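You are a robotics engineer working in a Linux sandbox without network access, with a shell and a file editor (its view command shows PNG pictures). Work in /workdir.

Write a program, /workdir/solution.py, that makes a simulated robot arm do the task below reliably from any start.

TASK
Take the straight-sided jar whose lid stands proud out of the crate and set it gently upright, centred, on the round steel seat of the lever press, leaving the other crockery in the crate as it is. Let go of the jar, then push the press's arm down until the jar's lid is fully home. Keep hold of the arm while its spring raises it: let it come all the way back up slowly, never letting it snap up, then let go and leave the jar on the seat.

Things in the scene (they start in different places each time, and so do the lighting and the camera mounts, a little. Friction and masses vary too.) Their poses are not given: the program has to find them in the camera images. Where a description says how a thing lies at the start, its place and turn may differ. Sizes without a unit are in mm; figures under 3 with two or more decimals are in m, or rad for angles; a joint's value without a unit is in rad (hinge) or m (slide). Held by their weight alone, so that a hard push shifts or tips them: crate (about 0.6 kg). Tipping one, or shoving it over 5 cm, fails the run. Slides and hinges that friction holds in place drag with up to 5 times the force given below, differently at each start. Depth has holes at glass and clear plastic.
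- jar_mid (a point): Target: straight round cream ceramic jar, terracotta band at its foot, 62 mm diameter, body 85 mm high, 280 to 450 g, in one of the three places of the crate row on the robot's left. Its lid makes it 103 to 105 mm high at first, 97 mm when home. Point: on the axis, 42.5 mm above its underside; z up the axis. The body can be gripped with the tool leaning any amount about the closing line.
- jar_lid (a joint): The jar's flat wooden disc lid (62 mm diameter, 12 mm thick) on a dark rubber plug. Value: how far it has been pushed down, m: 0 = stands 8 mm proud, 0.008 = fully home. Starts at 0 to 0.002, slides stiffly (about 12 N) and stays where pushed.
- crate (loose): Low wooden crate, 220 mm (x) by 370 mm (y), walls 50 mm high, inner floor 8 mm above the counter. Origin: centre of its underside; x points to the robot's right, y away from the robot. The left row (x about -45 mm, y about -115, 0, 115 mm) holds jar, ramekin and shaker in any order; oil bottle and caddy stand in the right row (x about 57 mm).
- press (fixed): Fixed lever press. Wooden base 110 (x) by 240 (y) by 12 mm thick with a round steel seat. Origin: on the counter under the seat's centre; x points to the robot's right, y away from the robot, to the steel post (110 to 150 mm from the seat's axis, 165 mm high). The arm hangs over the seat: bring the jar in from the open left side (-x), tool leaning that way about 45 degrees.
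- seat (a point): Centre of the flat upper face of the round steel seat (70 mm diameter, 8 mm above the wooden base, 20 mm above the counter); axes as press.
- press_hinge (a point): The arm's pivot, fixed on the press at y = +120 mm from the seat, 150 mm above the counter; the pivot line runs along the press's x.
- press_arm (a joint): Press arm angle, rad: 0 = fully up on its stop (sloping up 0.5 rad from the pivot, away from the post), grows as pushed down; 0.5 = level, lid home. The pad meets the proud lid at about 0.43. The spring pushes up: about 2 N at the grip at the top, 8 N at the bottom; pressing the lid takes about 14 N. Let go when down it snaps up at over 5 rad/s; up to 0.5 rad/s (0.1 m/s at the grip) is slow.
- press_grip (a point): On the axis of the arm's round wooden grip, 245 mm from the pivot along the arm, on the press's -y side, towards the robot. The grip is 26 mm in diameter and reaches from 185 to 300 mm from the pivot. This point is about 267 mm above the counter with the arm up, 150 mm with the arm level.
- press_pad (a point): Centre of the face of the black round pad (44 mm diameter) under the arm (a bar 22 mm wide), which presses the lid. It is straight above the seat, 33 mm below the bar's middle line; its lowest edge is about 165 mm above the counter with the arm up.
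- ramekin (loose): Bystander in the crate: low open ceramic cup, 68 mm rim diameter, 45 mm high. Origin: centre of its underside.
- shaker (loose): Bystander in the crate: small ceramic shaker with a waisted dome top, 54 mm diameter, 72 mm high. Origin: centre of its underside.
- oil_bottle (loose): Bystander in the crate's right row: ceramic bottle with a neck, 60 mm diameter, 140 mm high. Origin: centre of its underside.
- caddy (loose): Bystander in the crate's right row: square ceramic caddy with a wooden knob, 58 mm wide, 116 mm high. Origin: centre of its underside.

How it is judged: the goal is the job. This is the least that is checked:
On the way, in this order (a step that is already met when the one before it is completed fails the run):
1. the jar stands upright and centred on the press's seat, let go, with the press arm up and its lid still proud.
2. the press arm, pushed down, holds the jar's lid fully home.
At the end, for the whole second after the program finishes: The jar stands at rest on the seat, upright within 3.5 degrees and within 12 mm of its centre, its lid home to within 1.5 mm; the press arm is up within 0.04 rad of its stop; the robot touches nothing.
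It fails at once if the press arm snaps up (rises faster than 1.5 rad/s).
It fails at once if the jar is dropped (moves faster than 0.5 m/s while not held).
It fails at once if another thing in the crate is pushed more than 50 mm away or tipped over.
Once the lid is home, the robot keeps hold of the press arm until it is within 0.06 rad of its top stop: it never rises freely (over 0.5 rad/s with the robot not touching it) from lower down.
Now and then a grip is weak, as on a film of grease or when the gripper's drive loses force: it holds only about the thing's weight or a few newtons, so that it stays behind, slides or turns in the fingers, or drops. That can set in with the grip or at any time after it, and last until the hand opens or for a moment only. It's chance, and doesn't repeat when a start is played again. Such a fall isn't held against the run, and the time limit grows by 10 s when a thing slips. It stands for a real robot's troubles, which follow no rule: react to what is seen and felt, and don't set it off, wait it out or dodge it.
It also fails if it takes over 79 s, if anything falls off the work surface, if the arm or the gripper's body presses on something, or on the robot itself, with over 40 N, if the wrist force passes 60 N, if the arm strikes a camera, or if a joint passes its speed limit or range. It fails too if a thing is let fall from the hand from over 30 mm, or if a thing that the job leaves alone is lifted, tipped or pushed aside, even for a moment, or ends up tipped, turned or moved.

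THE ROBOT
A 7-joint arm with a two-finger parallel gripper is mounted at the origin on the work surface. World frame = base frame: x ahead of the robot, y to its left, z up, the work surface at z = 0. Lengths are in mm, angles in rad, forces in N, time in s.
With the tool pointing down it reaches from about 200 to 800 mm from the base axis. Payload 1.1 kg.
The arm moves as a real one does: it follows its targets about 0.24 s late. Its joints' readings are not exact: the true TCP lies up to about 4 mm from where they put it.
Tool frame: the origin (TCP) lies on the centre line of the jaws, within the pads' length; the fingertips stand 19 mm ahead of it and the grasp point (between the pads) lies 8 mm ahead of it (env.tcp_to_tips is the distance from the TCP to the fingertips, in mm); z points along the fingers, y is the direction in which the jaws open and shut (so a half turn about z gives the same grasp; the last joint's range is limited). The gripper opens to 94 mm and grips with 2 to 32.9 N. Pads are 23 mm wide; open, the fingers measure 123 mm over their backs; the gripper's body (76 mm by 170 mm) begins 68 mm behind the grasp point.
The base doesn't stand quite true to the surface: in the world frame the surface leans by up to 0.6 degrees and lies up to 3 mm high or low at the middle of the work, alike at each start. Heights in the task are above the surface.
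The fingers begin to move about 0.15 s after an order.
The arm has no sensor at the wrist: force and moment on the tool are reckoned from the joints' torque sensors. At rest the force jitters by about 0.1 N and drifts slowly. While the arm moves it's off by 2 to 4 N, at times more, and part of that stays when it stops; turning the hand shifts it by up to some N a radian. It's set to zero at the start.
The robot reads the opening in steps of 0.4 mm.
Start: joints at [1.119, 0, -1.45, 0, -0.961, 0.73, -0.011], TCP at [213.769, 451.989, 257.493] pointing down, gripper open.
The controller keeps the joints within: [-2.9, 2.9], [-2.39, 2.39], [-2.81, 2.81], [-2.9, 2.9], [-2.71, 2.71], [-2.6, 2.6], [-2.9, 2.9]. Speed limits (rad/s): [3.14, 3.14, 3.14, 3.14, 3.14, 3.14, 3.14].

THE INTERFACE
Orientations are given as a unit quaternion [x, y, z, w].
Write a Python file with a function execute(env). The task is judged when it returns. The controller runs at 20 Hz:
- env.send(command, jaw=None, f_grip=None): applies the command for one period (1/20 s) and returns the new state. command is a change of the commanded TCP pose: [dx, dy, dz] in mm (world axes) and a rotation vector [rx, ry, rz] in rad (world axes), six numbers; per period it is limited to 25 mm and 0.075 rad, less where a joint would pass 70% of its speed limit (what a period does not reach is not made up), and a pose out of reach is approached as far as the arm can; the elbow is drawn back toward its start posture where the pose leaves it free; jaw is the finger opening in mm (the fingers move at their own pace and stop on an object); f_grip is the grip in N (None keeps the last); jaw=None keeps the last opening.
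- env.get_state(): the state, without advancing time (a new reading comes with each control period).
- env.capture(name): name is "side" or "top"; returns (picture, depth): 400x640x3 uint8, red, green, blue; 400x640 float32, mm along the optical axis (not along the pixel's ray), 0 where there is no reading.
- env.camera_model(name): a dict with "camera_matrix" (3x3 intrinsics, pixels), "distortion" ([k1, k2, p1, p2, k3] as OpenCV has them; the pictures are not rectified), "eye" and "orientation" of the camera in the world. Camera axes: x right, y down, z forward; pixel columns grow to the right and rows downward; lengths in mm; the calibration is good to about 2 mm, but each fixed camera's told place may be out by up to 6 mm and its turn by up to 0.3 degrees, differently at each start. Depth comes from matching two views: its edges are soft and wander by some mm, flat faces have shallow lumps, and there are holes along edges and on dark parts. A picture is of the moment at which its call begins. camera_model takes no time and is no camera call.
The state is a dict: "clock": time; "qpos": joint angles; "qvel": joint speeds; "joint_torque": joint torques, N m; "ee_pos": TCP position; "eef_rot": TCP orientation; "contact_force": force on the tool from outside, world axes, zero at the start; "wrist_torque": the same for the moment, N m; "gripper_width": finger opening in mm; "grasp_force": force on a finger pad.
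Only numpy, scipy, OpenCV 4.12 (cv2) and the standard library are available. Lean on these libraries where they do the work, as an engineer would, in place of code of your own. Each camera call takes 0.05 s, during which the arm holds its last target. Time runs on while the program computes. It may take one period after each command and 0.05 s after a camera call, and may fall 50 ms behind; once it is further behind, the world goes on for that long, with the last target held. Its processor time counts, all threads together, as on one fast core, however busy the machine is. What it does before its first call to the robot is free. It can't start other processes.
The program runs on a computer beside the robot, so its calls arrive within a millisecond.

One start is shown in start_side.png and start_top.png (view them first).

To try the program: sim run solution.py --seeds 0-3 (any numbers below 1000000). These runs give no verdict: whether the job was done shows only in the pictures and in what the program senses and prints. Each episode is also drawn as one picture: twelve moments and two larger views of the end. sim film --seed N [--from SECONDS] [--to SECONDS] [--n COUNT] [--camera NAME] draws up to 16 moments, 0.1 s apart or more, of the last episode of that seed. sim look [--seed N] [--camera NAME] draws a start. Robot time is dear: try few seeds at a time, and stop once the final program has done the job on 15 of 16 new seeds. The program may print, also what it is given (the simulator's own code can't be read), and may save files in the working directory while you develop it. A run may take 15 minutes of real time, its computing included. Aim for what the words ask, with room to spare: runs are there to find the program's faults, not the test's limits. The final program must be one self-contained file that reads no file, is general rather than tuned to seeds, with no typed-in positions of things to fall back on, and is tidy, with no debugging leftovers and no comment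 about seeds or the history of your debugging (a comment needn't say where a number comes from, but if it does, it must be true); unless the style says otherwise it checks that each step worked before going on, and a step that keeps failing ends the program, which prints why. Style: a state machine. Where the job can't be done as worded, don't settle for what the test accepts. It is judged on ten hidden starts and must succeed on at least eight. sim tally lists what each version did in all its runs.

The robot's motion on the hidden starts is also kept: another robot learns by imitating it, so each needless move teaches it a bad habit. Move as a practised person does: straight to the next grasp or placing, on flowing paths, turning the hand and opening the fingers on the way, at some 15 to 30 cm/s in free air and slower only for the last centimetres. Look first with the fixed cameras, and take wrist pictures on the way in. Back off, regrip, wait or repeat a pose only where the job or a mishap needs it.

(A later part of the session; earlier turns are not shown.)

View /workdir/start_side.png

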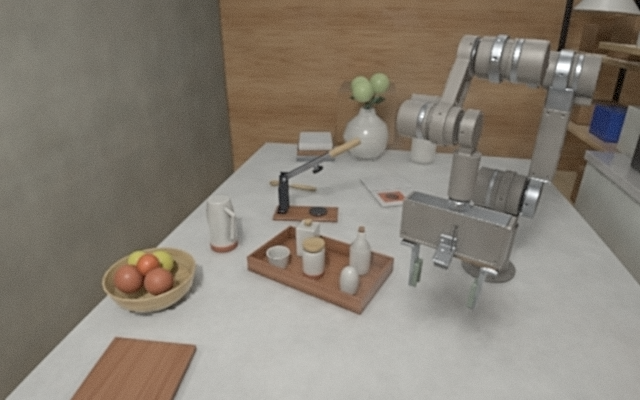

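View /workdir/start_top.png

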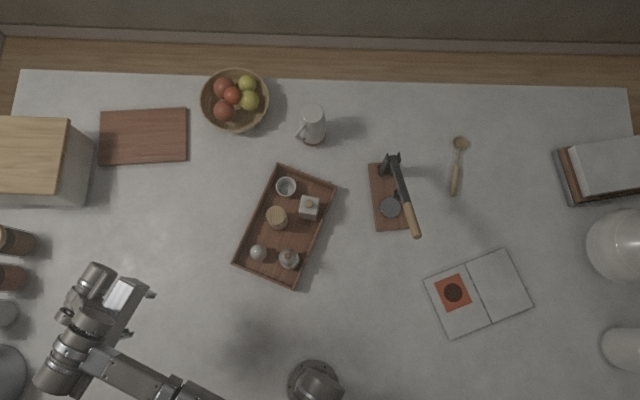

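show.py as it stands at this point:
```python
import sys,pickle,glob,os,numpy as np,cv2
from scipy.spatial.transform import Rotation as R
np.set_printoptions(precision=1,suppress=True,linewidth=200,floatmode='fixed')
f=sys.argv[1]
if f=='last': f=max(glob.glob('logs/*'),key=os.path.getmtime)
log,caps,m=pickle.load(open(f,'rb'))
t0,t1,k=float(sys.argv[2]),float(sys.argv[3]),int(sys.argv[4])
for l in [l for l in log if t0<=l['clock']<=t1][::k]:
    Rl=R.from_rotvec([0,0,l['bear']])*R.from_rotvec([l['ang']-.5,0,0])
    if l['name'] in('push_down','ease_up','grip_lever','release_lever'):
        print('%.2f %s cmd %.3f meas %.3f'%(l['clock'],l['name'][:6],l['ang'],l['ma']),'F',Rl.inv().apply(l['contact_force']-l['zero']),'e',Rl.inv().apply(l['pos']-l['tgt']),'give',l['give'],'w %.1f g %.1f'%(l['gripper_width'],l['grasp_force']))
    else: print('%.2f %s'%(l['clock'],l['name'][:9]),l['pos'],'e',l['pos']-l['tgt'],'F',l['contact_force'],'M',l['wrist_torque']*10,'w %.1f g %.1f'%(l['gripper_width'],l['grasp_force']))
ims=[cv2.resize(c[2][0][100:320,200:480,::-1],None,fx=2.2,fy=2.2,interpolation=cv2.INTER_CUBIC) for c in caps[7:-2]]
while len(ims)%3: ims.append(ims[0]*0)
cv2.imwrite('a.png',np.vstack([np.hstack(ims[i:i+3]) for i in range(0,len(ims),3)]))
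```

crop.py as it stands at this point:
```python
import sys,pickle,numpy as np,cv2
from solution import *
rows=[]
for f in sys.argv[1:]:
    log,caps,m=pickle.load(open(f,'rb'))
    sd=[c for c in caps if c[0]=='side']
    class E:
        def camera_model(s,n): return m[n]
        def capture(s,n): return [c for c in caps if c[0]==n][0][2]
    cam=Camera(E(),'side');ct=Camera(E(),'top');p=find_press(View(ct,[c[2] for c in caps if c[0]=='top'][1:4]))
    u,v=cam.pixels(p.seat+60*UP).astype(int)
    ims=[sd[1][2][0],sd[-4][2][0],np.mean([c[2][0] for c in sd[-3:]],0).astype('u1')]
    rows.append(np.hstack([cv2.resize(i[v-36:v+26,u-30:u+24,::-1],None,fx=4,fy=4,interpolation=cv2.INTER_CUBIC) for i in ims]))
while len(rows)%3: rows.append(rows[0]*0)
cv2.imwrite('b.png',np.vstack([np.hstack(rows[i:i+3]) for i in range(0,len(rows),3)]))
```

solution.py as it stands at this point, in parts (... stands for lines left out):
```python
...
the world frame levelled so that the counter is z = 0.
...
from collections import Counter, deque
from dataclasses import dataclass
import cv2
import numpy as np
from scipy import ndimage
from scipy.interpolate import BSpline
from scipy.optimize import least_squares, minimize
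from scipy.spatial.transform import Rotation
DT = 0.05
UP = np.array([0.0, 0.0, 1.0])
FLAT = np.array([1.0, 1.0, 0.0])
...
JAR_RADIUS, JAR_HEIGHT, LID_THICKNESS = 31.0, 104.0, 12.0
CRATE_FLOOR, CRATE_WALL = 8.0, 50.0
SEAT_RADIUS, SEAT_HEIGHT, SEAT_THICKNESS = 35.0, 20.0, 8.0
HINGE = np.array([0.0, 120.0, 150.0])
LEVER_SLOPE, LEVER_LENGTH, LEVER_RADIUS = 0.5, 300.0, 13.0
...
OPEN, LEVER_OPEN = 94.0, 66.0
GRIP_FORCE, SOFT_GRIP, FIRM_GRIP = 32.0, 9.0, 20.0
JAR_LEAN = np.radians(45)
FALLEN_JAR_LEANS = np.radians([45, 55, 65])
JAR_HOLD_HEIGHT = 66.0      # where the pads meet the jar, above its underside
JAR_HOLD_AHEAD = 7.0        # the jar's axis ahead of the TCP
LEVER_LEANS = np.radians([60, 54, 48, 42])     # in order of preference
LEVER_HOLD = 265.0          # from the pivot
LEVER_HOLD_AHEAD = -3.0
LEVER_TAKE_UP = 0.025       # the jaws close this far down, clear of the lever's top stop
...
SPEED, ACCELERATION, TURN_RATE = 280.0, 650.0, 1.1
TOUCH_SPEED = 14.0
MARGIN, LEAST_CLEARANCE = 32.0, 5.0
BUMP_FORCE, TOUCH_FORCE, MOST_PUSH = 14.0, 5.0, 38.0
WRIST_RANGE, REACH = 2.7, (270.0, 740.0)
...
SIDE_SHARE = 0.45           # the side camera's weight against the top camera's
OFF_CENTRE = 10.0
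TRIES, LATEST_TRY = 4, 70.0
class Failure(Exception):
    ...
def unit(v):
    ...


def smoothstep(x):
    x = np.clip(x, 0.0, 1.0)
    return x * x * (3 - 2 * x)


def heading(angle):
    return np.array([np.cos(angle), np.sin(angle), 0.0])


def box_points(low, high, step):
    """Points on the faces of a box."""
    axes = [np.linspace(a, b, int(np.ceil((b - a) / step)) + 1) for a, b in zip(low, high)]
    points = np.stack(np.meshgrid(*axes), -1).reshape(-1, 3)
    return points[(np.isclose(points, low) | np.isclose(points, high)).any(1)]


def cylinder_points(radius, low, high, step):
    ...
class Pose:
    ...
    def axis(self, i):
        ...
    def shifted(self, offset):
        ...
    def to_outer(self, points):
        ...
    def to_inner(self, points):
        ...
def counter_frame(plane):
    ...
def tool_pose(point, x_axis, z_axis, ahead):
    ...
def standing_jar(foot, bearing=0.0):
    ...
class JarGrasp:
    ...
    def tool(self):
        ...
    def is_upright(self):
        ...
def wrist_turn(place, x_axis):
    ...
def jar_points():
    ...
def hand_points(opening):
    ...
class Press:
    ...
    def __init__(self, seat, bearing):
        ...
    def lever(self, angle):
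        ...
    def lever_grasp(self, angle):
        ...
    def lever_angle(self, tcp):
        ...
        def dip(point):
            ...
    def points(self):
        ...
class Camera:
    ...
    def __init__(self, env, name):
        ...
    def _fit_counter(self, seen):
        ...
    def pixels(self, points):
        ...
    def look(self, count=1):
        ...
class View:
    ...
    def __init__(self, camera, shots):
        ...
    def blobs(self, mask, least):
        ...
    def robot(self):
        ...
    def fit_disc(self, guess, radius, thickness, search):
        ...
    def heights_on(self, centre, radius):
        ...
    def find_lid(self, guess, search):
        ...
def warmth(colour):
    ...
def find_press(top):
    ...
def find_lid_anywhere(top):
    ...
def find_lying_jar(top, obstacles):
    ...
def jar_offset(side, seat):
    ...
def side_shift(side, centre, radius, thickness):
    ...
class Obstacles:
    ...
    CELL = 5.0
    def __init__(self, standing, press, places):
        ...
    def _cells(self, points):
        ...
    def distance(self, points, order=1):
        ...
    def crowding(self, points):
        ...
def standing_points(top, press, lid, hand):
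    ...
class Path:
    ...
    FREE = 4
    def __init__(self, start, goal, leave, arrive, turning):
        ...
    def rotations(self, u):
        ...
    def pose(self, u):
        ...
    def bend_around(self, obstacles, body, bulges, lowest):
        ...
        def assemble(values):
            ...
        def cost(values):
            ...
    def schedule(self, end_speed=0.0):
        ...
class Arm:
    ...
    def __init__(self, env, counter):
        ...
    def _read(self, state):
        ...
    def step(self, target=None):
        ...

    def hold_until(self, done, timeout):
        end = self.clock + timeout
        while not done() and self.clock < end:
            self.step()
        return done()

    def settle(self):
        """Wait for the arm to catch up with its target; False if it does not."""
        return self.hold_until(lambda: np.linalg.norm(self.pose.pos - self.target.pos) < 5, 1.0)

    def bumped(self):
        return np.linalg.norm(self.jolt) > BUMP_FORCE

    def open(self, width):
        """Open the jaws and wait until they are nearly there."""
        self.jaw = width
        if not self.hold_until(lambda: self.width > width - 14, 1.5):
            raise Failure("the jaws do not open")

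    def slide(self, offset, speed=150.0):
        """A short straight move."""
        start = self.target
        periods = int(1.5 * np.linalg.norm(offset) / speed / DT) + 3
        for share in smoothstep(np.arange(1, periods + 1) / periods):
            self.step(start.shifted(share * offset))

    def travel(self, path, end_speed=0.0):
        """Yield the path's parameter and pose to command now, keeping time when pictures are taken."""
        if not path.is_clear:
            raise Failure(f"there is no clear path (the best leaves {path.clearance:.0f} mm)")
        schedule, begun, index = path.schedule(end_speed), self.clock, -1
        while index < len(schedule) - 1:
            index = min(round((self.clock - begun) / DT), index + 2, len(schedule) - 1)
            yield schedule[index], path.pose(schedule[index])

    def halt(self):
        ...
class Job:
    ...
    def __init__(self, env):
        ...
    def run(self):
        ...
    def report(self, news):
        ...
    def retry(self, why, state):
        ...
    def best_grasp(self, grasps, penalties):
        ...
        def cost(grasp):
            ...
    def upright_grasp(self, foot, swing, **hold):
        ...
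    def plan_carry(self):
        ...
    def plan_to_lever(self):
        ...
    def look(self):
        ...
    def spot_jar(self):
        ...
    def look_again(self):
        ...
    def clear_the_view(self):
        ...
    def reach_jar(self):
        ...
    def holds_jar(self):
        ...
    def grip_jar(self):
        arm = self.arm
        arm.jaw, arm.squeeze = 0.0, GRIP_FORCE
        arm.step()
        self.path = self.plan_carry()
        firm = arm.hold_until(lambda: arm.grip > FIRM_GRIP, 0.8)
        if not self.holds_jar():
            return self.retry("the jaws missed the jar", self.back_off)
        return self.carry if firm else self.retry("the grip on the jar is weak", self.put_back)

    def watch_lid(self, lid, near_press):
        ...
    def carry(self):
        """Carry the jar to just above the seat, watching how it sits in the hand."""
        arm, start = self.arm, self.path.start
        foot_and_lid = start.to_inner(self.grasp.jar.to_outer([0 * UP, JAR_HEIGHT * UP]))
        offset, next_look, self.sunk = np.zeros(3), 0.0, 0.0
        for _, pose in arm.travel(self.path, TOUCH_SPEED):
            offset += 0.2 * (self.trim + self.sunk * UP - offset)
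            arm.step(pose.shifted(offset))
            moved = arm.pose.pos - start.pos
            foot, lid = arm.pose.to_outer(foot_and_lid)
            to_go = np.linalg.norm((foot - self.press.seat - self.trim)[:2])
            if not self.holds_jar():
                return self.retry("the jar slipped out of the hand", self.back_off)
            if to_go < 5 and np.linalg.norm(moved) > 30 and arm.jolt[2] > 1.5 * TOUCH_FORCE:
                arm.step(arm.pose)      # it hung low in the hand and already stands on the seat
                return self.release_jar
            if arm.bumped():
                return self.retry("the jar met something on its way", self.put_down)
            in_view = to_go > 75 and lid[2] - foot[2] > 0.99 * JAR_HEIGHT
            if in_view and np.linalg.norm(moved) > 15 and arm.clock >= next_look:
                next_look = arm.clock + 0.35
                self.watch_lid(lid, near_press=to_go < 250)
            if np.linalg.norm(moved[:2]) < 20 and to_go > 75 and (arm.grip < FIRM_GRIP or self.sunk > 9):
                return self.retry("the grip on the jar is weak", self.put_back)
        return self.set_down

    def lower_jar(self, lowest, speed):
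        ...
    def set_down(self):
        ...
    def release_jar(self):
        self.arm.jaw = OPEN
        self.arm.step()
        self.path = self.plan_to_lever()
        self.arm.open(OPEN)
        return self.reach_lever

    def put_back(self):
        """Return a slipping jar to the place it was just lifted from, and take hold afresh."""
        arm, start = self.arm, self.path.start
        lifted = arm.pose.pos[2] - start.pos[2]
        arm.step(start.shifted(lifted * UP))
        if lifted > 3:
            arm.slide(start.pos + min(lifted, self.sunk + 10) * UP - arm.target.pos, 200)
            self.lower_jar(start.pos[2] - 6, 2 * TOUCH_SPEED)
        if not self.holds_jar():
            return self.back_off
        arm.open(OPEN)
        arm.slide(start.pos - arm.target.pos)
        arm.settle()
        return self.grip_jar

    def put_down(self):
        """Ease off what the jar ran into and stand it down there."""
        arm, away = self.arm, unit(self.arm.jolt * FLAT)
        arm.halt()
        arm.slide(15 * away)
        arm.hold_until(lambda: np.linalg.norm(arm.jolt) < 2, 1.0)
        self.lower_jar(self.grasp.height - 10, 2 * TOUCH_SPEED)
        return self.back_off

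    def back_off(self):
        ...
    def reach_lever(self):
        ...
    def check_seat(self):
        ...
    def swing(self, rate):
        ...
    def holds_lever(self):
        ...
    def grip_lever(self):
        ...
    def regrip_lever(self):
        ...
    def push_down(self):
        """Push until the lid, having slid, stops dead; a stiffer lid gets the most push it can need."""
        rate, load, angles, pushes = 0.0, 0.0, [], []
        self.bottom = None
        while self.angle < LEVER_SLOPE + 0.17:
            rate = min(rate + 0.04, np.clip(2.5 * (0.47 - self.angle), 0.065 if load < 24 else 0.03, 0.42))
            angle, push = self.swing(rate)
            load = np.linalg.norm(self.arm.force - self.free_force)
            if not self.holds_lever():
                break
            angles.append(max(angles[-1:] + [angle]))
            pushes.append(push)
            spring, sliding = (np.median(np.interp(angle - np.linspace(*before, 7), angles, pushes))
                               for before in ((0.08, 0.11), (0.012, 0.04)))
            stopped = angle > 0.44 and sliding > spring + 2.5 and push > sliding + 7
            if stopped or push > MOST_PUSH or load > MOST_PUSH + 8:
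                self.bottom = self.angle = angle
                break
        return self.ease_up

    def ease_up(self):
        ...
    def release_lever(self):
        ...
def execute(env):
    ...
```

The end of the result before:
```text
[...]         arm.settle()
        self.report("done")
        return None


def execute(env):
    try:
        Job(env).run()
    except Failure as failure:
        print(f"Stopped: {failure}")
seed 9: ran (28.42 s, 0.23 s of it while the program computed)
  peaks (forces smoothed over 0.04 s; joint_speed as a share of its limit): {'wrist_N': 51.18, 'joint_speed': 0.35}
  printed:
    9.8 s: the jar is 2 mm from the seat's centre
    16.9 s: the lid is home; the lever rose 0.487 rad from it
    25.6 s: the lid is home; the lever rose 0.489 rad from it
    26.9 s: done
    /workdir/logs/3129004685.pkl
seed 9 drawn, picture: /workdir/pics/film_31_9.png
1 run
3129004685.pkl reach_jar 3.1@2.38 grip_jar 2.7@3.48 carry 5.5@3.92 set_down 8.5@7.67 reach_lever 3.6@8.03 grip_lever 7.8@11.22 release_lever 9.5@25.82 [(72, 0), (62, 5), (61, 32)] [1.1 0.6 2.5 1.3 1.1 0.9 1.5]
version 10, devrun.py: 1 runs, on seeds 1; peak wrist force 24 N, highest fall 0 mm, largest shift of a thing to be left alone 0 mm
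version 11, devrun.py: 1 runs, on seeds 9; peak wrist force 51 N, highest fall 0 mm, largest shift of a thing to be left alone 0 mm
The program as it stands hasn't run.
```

```bash
cd /workdir; cat > ed.py <<'E'
s=open('solution.py').read()
def rep(a,b,n=1):
    global s
    assert s.count(a)==n,(a,s.count(a))
    s=s.replace(a,b)
def between(a,b,new):
    global s
    i=s.index(a); j=s.index(b,i); s=s[:i]+new+s[j:]
between("    def put_back","    def put_down",'''    def put_back(self):
        """Return a slipping jar to the place it was just lifted from, and take hold afresh."""
        arm, start = self.arm, self.path.start
        lifted = arm.pose.pos[2] - start.pos[2]
        still_standing = lifted - self.sunk < 6 and (self.sunk > 0 or arm.target.pos[2] < start.pos[2] + 12)
        if still_standing:
            arm.jaw = OPEN
        arm.step(start.shifted(lifted * UP))
        if not still_standing:
            arm.slide(start.pos + min(lifted, self.sunk + 10) * UP - arm.target.pos, 200, self.holds_jar)
            arm.hold_until(lambda: arm.has_arrived() or not self.holds_jar(), 1.0)
            self.lower_jar(start.pos[2] - 6, 2 * TOUCH_SPEED)
            if not self.holds_jar():
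                return self.back_off
        arm.open(OPEN)
        arm.slide(start.pos - arm.target.pos, going=lambda: not arm.bumped())
        return self.grip_jar if arm.settle() and not arm.bumped() else self.back_off

''')
between("    def slide(","    def travel",'''    def slide(self, offset, speed=150.0, going=lambda: True):
        """A short straight move, given up if `going` ceases to hold."""
        start = self.target
        periods = int(1.5 * np.linalg.norm(offset) / speed / DT) + 3
        for share in smoothstep(np.arange(1, periods + 1) / periods):
            if not going():
                return self.halt()
            self.step(start.shifted(share * offset))

''')
rep('''    def settle(self):''','''    def has_arrived(self):
        return np.linalg.norm(self.pose.pos - self.target.pos) < 5

    def settle(self):''')
rep("self.hold_until(lambda: np.linalg.norm(self.pose.pos - self.target.pos) < 5, 1.0)","self.hold_until(self.has_arrived, 1.0)")
rep("load > MOST_PUSH + 8","load > MOST_PUSH + 4")
rep("offset, next_look, self.sunk = np.zeros(3), 0.0, 0.0","offset, next_look = np.zeros(3), 0.0")
rep("arm.jaw, arm.squeeze = 0.0, GRIP_FORCE\n        arm.step()","arm.jaw, arm.squeeze, self.sunk = 0.0, GRIP_FORCE, 0.0\n        arm.step()")
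open('solution.py','w').write(s)
E
python3 ed.py
cat solution.py shim.py - > devrun.py <<E
_f=[0,0]
FIRM_GRIP=20
def FAULT(n,j,w,f):
    global FIRM_GRIP
    if _f[0]==0 and n=='carry': _f[0]=1;FIRM_GRIP=-1
    if _f[0]==1 and w>0: _f[0]=2;FIRM_GRIP=20
    return (63.0,f) if _f[0]==1 and j.arm.pose.pos[2]-j.path.start.pos[2]<54 else (w,f)
E
sim run devrun.py --seeds 10; python3 show.py last 3.4 6.5 2 | cut -c1-140
```

```text
seed 10: ran (20.69 s, 0.19 s of it while the program computed)
  peaks (forces smoothed over 0.04 s; joint_speed as a share of its limit): {'wrist_N': 39.97, 'joint_speed': 0.33}
  printed:
    4.0 s: the grip on the jar is weak
    10.6 s: the jar is 4 mm from the seat's centre
    17.9 s: the lid is home; the lever rose 0.498 rad from it
    19.2 s: done
    /workdir/logs/3177847591.pkl
seed 10 drawn, picture: /workdir/pics/film_32_10.png
1 run
3.44 grip_jar [498.9 123.4  80.1] e [-0.0  0.4  1.2] F [-4.9 -3.5  3.9] M [ 3.0  9.2 -3.4] w 61.8 g 1.0
3.54 carry [499.3 123.5  80.1] e [0.4 0.6 0.1] F [-0.5 -0.5  2.4] M [4.7 4.3 1.1] w 61.4 g 32.0
3.64 carry [499.3 123.5  80.1] e [ 0.4  0.6 -4.4] F [-0.5 -0.5  2.4] M [4.7 4.3 1.2] w 61.4 g 32.0
3.74 carry [499.3 123.5  80.1] e [  0.4   0.7 -12.9] F [ 0.2 -1.2  1.6] M [5.2 4.2 1.9] w 62.9 g 0.0
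3.84 carry [499.1 123.2  80.9] e [  0.4   0.8 -26.0] F [ 0.3 -1.4  0.4] M [4.8 2.6 3.2] w 62.9 g 0.0
3.94 carry [497.5 121.0  87.9] e [ -0.1   1.5 -38.3] F [ 1.7 -0.7 -1.7] M [4.6 0.5 0.9] w 62.9 g 0.3
4.09 put_back [497.5 119.2 111.1] e [-0.4 -1.1  0.6] F [ 0.4 -1.8 -1.3] M [ 2.0 -1.5  3.0] w 62.9 g 0.0
4.19 put_back [498.7 119.8 121.0] e [ 0.8 -0.5 10.5] F [-0.7 -2.2  0.1] M [3.1 0.8 4.5] w 62.9 g 0.3
4.29 put_back [498.6 119.8 120.9] e [ 0.7 -0.5 10.3] F [-0.7 -1.8 -0.2] M [3.5 1.6 2.7] w 75.5 g 0.0
4.39 put_back [498.5 119.6 119.2] e [ 0.5 -0.8  9.7] F [-0.1 -2.5  0.8] M [4.2 2.8 3.9] w 90.8 g 0.0
4.49 put_back [498.9 120.6 116.1] e [ 0.7 -0.4 13.7] F [ 0.3 -2.4  0.9] M [4.4 2.8 4.0] w 93.7 g 0.0
4.59 put_back [499.4 121.6 112.2] e [ 0.9 -0.2 20.1] F [-0.9 -3.2  1.6] M [4.8 4.1 6.2] w 94.1 g 0.0
4.69 put_back [500.3 122.9 106.0] e [ 1.5  0.3 23.1] F [-1.2 -2.5  0.7] M [3.9 2.2 5.6] w 94.1 g 0.0
4.79 put_back [499.8 123.2  96.9] e [ 0.9  0.3 17.9] F [-1.2 -1.0  0.7] M [4.5 3.0 2.9] w 94.1 g 0.0
4.89 put_back [499.1 123.1  88.3] e [0.2 0.2 9.4] F [-1.0 -1.7  1.0] M [5.1 4.0 4.1] w 94.1 g 0.0
4.99 put_back [498.7 123.2  83.4] e [-0.2  0.3  4.4] F [-0.9 -1.3  0.4] M [4.4 2.7 3.0] w 94.1 g 0.0
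5.09 grip_jar [498.8 123.4  81.3] e [-0.2  0.5  2.3] F [-0.4 -1.5  0.9] M [4.7 3.2 3.0] w 94.1 g 0.0
5.19 grip_jar [498.8 123.6  80.5] e [-0.1  0.6  1.5] F [-0.8 -1.7  0.8] M [4.5 3.1 3.9] w 89.7 g 0.0
5.29 grip_jar [498.9 123.6  80.1] e [-0.1  0.7  1.2] F [-0.8 -1.9  1.0] M [4.6 3.3 4.1] w 71.8 g 0.0
5.39 grip_jar [499.0 123.5  80.0] e [0.1 0.6 1.0] F [-0.7  0.2  5.3] M [0.8 1.5 4.4] w 61.0 g 32.0
5.49 carry [499.0 123.4  80.0] e [ 0.1  0.5 -1.8] F [-0.8  0.6  5.5] M [1.3 2.4 3.3] w 61.0 g 31.9
5.59 carry [499.0 123.4  80.0] e [ 0.1  0.5 -8.2] F [-0.8  0.6  5.5] M [1.3 2.4 3.2] w 61.0 g 31.9
5.69 carry [499.0 123.4  80.0] e [  0.2   0.7 -19.2] F [-0.3 -0.6  4.5] M [ 1.7 -0.1  3.6] w 61.0 g 32.0
5.79 carry [498.1 122.3  82.7] e [ -0.2   0.9 -33.6] F [-0.9 -1.0 -4.2] M [9.3 4.0 3.2] w 61.0 g 32.0
5.89 carry [496.3 119.6  93.1] e [ -0.2   3.1 -41.1] F [-0.2 -1.1 -5.6] M [6.9 0.9 1.0] w 61.0 g 32.0
6.04 carry [497.0 118.5 118.7] e [  4.1  11.4 -27.5] F [ 0.7 -0.9 -3.7] M [6.3 0.5 1.7] w 61.0 g 32.0
6.14 carry [496.6 115.7 133.2] e [ 12.8  36.3 -26.1] F [-0.5 -0.8 -5.3] M [7.6 1.4 2.4] w 61.0 g 32.0
6.24 carry [493.7 106.1 147.5] e [ 16.2  53.2 -16.5] F [-0.7  1.1 -3.7] M [7.3 1.1 0.7] w 61.0 g 32.0
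6.39 carry [484.6  76.6 160.8] e [10.7 51.3 -4.4] F [-0.8 -0.8 -3.0] M [7.2 2.9 0.7] w 61.0 g 32.0
6.49 carry [480.5  56.3 165.4] e [ 5.2 72.2  3.3] F [-1.0  0.1 -2.0] M [9.2 5.0 1.7] w 61.0 g 32.0
```

```bash
cd /workdir; python3 show.py last 12.9 15.6 1 | cut -c1-140
```

```text
12.94 push_d cmd 0.261 meas 0.161 F [ 6.7 -1.3  6.6] e [ 0.8  1.3 26.3] give [0.3 0.0 0.0] w 24.6 g 32.0
12.99 push_d cmd 0.282 meas 0.182 F [10.6 -1.9  6.8] e [ 0.7  1.4 26.4] give [0.3 0.0 0.0] w 24.6 g 32.2
13.04 push_d cmd 0.303 meas 0.203 F [ 9.5 -1.5  5.9] e [ 0.6  1.6 26.5] give [0.5 0.0 0.0] w 24.6 g 32.2
13.09 push_d cmd 0.324 meas 0.223 F [ 8.2 -0.6  7.4] e [ 0.4  1.7 26.6] give [0.7 0.0 0.0] w 24.6 g 32.1
13.14 push_d cmd 0.342 meas 0.244 F [ 7.3 -0.4  7.8] e [ 0.3  1.7 26.0] give [0.8 0.0 0.0] w 24.6 g 32.1
13.19 push_d cmd 0.358 meas 0.264 F [ 8.7 -0.4  8.1] e [ 0.3  1.7 24.8] give [0.9 0.0 0.0] w 24.6 g 32.1
13.24 push_d cmd 0.372 meas 0.284 F [7.7 0.5 8.1] e [ 0.2  1.7 23.2] give [1.0 0.0 0.0] w 24.6 g 32.0
13.29 push_d cmd 0.384 meas 0.303 F [7.4 0.6 6.6] e [ 0.1  1.7 21.4] give [1.1 0.0 0.0] w 24.6 g 32.0
13.34 push_d cmd 0.395 meas 0.321 F [6.7 1.1 6.7] e [ 0.0  1.6 19.4] give [1.2 0.0 0.0] w 24.6 g 32.0
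13.39 push_d cmd 0.404 meas 0.338 F [6.3 1.4 7.4] e [-0.0  1.6 17.6] give [1.3 0.0 0.0] w 24.6 g 32.0
13.44 push_d cmd 0.413 meas 0.353 F [5.5 1.7 7.9] e [-0.1  1.6 15.8] give [1.3 0.0 0.0] w 24.6 g 32.0
13.49 push_d cmd 0.420 meas 0.366 F [5.5 2.8 9.6] e [-0.1  1.6 14.1] give [1.3 0.0 0.0] w 24.6 g 31.9
13.54 push_d cmd 0.426 meas 0.378 F [4.9 2.2 9.9] e [-0.1  1.6 12.6] give [1.4 0.0 0.0] w 24.6 g 31.9
13.59 push_d cmd 0.432 meas 0.389 F [5.8 1.9 9.1] e [-0.1  1.6 11.3] give [1.4 0.0 0.0] w 24.6 g 31.9
13.64 push_d cmd 0.436 meas 0.398 F [5.6 1.9 8.9] e [-0.1  1.6 10.0] give [1.4 0.0 0.0] w 24.6 g 31.9
13.69 push_d cmd 0.441 meas 0.407 F [4.9 2.1 9.1] e [-0.1  1.6  8.9] give [1.4 0.0 0.0] w 24.6 g 31.9
13.74 push_d cmd 0.444 meas 0.414 F [ 3.9  2.5 10.5] e [-0.1  1.6  8.0] give [1.4 0.0 0.0] w 24.6 g 31.8
13.79 push_d cmd 0.447 meas 0.418 F [-0.6  1.6 13.9] e [-0.0  1.6  7.8] give [1.4 0.0 0.0] w 24.6 g 31.5
13.84 push_d cmd 0.451 meas 0.422 F [ 1.0  1.7 13.8] e [-0.0  1.7  7.5] give [1.4 0.0 0.0] w 24.6 g 31.5
13.89 push_d cmd 0.454 meas 0.427 F [ 0.4  2.4 13.5] e [-0.0  1.7  7.2] give [1.4 0.0 0.0] w 24.6 g 31.5
13.94 push_d cmd 0.457 meas 0.431 F [ 0.9  2.3 14.0] e [-0.0  1.7  6.9] give [1.4 0.0 0.0] w 24.6 g 31.5
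13.99 push_d cmd 0.460 meas 0.435 F [ 1.1  2.0 14.0] e [-0.0  1.7  6.7] give [1.4 0.0 0.0] w 24.6 g 31.5
14.04 push_d cmd 0.464 meas 0.439 F [ 0.6  2.4 13.9] e [-0.0  1.7  6.5] give [1.4 0.0 0.0] w 24.6 g 31.5
14.09 push_d cmd 0.467 meas 0.443 F [-0.0  2.5 13.4] e [-0.0  1.8  6.4] give [1.4 0.0 0.0] w 24.6 g 31.5
14.14 push_d cmd 0.470 meas 0.446 F [ 0.4  2.6 13.4] e [-0.0  1.8  6.4] give [1.4 0.0 0.0] w 24.6 g 31.5
14.19 push_d cmd 0.473 meas 0.449 F [-0.2  2.6 13.1] e [-0.0  1.8  6.3] give [1.4 0.0 0.0] w 24.6 g 31.5
14.24 push_d cmd 0.477 meas 0.453 F [-0.1  2.4 13.1] e [-0.0  1.8  6.3] give [1.4 0.0 0.0] w 24.6 g 31.5
14.29 push_d cmd 0.480 meas 0.456 F [-1.2  1.7 12.9] e [0.0 1.8 6.3] give [1.4 0.0 0.0] w 24.6 g 31.5
14.34 push_d cmd 0.483 meas 0.459 F [-1.7  2.2 13.3] e [0.0 1.9 6.3] give [1.4 0.0 0.0] w 24.6 g 31.5
14.39 push_d cmd 0.486 meas 0.462 F [-1.0  1.9 13.1] e [0.0 1.9 6.3] give [1.4 0.0 0.0] w 24.6 g 31.4
14.44 push_d cmd 0.490 meas 0.466 F [-1.1  1.6 13.0] e [0.0 1.9 6.4] give [1.4 0.0 0.0] w 24.6 g 31.4
14.49 push_d cmd 0.493 meas 0.469 F [-0.4  1.7 13.3] e [0.0 1.9 6.4] give [1.4 0.0 0.0] w 24.6 g 31.4
14.54 push_d cmd 0.496 meas 0.472 F [-0.1  2.1 13.4] e [0.0 1.9 6.4] give [1.4 0.0 0.0] w 24.6 g 31.4
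14.59 push_d cmd 0.499 meas 0.475 F [-0.2  2.3 13.2] e [0.0 2.0 6.5] give [1.4 0.0 0.0] w 24.6 g 31.4
14.64 push_d cmd 0.503 meas 0.478 F [-1.2  2.3 13.0] e [0.0 2.0 6.6] give [1.4 0.0 0.0] w 24.6 g 31.4
14.69 push_d cmd 0.506 meas 0.481 F [-1.6  2.4 13.5] e [0.0 2.0 6.6] give [1.4 0.0 0.0] w 24.6 g 31.4
14.74 push_d cmd 0.509 meas 0.484 F [-1.9  2.0 13.7] e [0.0 2.0 6.7] give [1.4 0.0 0.0] w 24.6 g 31.4
14.79 push_d cmd 0.512 meas 0.487 F [-2.7  2.3 13.4] e [0.0 2.0 6.8] give [1.4 0.0 0.0] w 24.6 g 31.3
14.84 push_d cmd 0.516 meas 0.488 F [-10.8   1.7  19.6] e [0.1 2.1 7.3] give [1.4 0.0 0.0] w 24.6 g 30.8
14.89 push_d cmd 0.519 meas 0.489 F [-18.2   0.3  24.5] e [0.4 2.1 8.0] give [1.2 0.0 0.0] w 24.6 g 30.3
14.94 ease_u cmd 0.487 meas 0.489 F [-25.7  -2.1  28.9] e [ 0.9  2.0 -0.5] give [0.8 0.0 0.0] w 24.6 g 30.0
14.99 ease_u cmd 0.484 meas 0.489 F [-29.4  -2.5  29.3] e [ 1.6  2.0 -1.4] give [0.2 0.0 0.0] w 24.6 g 30.0
15.04 ease_u cmd 0.480 meas 0.489 F [-26.5  -2.4  24.8] e [ 2.1  2.1 -2.5] give [-0.4  0.0  0.0] w 24.6 g 30.2
15.09 ease_u cmd 0.474 meas 0.489 F [-23.6  -1.2  23.8] e [ 2.7  2.1 -4.1] give [-1.0  0.0  0.0] w 24.6 g 30.3
15.14 ease_u cmd 0.466 meas 0.489 F [-15.1   0.1  19.7] e [ 3.3  2.1 -6.0] give [-1.6  0.0  0.0] w 24.6 g 30.8
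15.19 ease_u cmd 0.457 meas 0.488 F [-3.6  3.5 12.6] e [ 3.5  2.2 -8.1] give [-2.0  0.0  0.0] w 24.6 g 31.7
15.24 ease_u cmd 0.447 meas 0.486 F [4.0 5.5 9.5] e [  3.4   2.2 -10.3] give [-2.0  0.0  0.0] w 24.6 g 32.2
15.29 ease_u cmd 0.435 meas 0.481 F [0.4 6.6 9.6] e [  3.4   2.2 -12.1] give [-2.0  0.0  0.0] w 24.9 g 32.1
15.34 ease_u cmd 0.421 meas 0.474 F [2.3 6.6 8.4] e [  3.4   2.3 -13.9] give [-2.0  0.1  0.0] w 24.9 g 32.1
15.39 ease_u cmd 0.406 meas 0.465 F [2.5 5.8 7.9] e [  3.4   2.3 -15.4] give [-2.0  0.1  0.0] w 24.9 g 32.1
15.44 ease_u cmd 0.391 meas 0.454 F [2.5 6.4 7.2] e [  3.4   2.2 -16.5] give [-2.0  0.2  0.0] w 24.6 g 32.1
15.49 ease_u cmd 0.376 meas 0.442 F [3.2 6.2 7.6] e [  3.4   2.2 -17.2] give [-2.0  0.2  0.0] w 24.6 g 32.1
15.54 ease_u cmd 0.361 meas 0.428 F [4.2 4.8 7.9] e [  3.4   2.1 -17.7] give [-2.0  0.2  0.0] w 24.6 g 32.0
15.59 ease_u cmd 0.346 meas 0.414 F [3.2 4.6 7.0] e [  3.4   2.0 -17.8] give [-2.0  0.2  0.0] w 24.6 g 32.0
```

```bash
cd /workdir; sed -i 's/push > sliding + 7$/push > sliding + 5.5/; s/0.065 if load < 24/0.06 if load < 24/' solution.py; sed -n '1,/^class Job/p' solution.py | grep -n "DBG\|seed"; python3 - <<'E'
import re
s=open('solution.py').read()
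for n in set(re.findall(r'\b[A-Z][A-Z_]{2,}\b',s))|set(re.findall(r'def (\w+)',s)):
    if len(re.findall(r'\b'+n+r'\b',s))<2: print('unused',n)
E
sim run solution.py --seeds 100-103; sim run solution.py --seeds 104-107
```

```text
unused TM_CCORR
unused execute
unused INTER_CUBIC
unused heading
seed 100: ran (19.6 s, 0.25 s of it while the program computed)
  peaks (forces smoothed over 0.04 s; joint_speed as a share of its limit): {'wrist_N': 38.19, 'joint_speed': 0.46}
  printed:
    9.6 s: the jar is 2 mm from the seat's centre
    17.0 s: the lid is home; the lever rose 0.504 rad from it
    18.3 s: done
seed 101: ran (19.52 s, 0.27 s of it while the program computed)
  peaks (forces smoothed over 0.04 s; joint_speed as a share of its limit): {'wrist_N': 23.42, 'joint_speed': 0.32}
  printed:
    9.6 s: the jar is 3 mm from the seat's centre
    16.9 s: the lid is home; the lever rose 0.499 rad from it
    18.2 s: done
seed 102: ran (19.81 s, 0.26 s of it while the program computed)
  peaks (forces smoothed over 0.04 s; joint_speed as a share of its limit): {'wrist_N': 23.56, 'joint_speed': 0.45}
  printed:
    9.9 s: the jar is 4 mm from the seat's centre
    17.2 s: the lid is home; the lever rose 0.496 rad from it
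    18.5 s: done
seed 103: ran (18.96 s, 0.21 s of it while the program computed)
  peaks (forces smoothed over 0.04 s; joint_speed as a share of its limit): {'wrist_N': 34.72, 'joint_speed': 0.4}
  printed:
    9.1 s: the jar is 2 mm from the seat's centre
    16.4 s: the lid is home; the lever rose 0.498 rad from it
    17.7 s: done
seed 100 drawn, picture: /workdir/pics/film_36_100.png
seed 101 drawn, picture: /workdir/pics/film_36_101.png
seed 102 drawn, picture: /workdir/pics/film_36_102.png
seed 103 drawn, picture: /workdir/pics/film_36_103.png
4 run
seed 104: ran (19.12 s, 0.27 s of it while the program computed)
  peaks (forces smoothed over 0.04 s; joint_speed as a share of its limit): {'wrist_N': 22.96, 'joint_speed': 0.41}
  printed:
    9.2 s: the jar is 2 mm from the seat's centre
    16.5 s: the lid is home; the lever rose 0.504 rad from it
    17.8 s: done
seed 105: ran (19.77 s, 0.27 s of it while the program computed)
  peaks (forces smoothed over 0.04 s; joint_speed as a share of its limit): {'wrist_N': 33.0, 'joint_speed': 0.35}
  printed:
    10.0 s: the jar is 8 mm from the seat's centre
    17.2 s: the lid is home; the lever rose 0.495 rad from it
    18.5 s: done
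seed 106: ran (19.01 s, 0.26 s of it while the program computed)
  peaks (forces smoothed over 0.04 s; joint_speed as a share of its limit): {'wrist_N': 21.31, 'joint_speed': 0.31}
  printed:
    9.1 s: the jar is 3 mm from the seat's centre
    16.4 s: the lid is home; the lever rose 0.498 rad from it
    17.7 s: done
seed 107: ran (19.09 s, 0.24 s of it while the program computed)
  peaks (forces smoothed over 0.04 s; joint_speed as a share of its limit): {'wrist_N': 30.19, 'joint_speed': 0.35}
  printed:
    9.1 s: the jar is 5 mm from the seat's centre
    16.5 s: the lid is home; the lever rose 0.499 rad from it
    17.8 s: done
seed 104 drawn, picture: /workdir/pics/film_40_104.png
seed 105 drawn, picture: /workdir/pics/film_40_105.png
seed 106 drawn, picture: /workdir/pics/film_40_106.png
seed 107 drawn, picture: /workdir/pics/film_40_107.png
4 run
```

```bash
cd /workdir; python3 - <<'E'
s=open('solution.py').read()
i=s.index("def heading(");j=s.index("def box_points")
open('solution.py','w').write(s[:i]+s[j:])
E
cat solution.py shim.py - > devrun.py <<'E'
_w=Job.watch_lid
def _wl(s,lid,near_press):
    _w(s,lid,near_press);print('trim',s.trim,s.arm.pose.pos)
Job.watch_lid=_wl
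_c=Job.check_seat
def _cs(s):
    print('top',s.seat_from_top,'side',s.seat_from_side,'goal',s.press.seat+s.trim,'off',jar_offset(s.side.look(),s.seat_from_side));return _c(s)
Job.check_seat=_cs
_r=Job.release_jar
def _rj(s):
    print('err',s.arm.pose.pos-s.path.goal.pos-s.trim);return _r(s)
Job.release_jar=_rj
E
sim run devrun.py --seeds 105; python3 crop.py $(ls -t logs/*|head -1); python3 - <<'E'
exec(open('rec.py').read())
import glob,os
e,j=setup(max(glob.glob('logs/*'),key=os.path.getmtime))
T=[]
t=[c for c in e.caps if c[0]=='top'];sd=[c for c in e.caps if c[0]=='side']
for cam,cs,c,z,r in((j.top,t[1:4],j.seat_from_top,-4,35),(j.side,sd[1:3],j.seat_from_side,-4,35),(j.side,sd[-3:],j.seat_from_side,-4,35)):
    v=View(cam,[x[2] for x in cs]);X,Y=np.meshgrid(np.arange(-70,70,.25),np.arange(-70,70,.25))
    im=cv2.remap(v.colour,cam.pixels(c+np.dstack([-Y,-X,0*X+z])),None,cv2.INTER_CUBIC);im=np.ascontiguousarray((im*1.4).clip(0,255).astype('u1')[...,::-1]);cv2.circle(im,(280,280),r*4,(0,0,255),1);T.append(im)
b=cv2.imread('b.png')[:,:648];b=cv2.resize(b,(1680,643))
cv2.imwrite('a.png',np.vstack([np.hstack(T),b]))
E
```

View /workdir/a.png

```text
seed 105: ran (19.89 s, 0.19 s of it while the program computed)
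  peaks (forces smoothed over 0.04 s; joint_speed as a share of its limit): {'wrist_N': 33.13, 'joint_speed': 0.35}
  printed:
    trim [0. 0. 0.] [527.2 329.2 100.1]
    trim [0. 0. 0.] [552.  305.3 152.1]
    trim [0. 0. 0.] [588.3 232.  176.7]
    trim [0. 0. 0.] [601.7 146.  177.7]
    trim [0. 0. 0.] [598.6  60.  169.6]
    trim [0. 0. 0.] [586.4 -27.3 157.3]
    trim [-2.2 -6.5  0. ] [ 567.2 -118.   141.1]
    trim [ 1.1 -6.   0. ] [ 548.7 -214.5  127. ]
    err [ 0.8 -0.3 -3.3]
    top [ 542.6 -318.5   20. ] side [ 527.6 -328.5   20. ] goal [ 536.9 -328.9   20. ] off [ 8.1 -2.5  0. ]
    9.9 s: the jar is 9 mm from the seat's centre
    17.1 s: the lid is home; the lever rose 0.495 rad from it
    18.4 s: done
    /workdir/logs/3267320618.pkl
seed 105 drawn, picture: /workdir/pics/film_41_105.png
1 run
```

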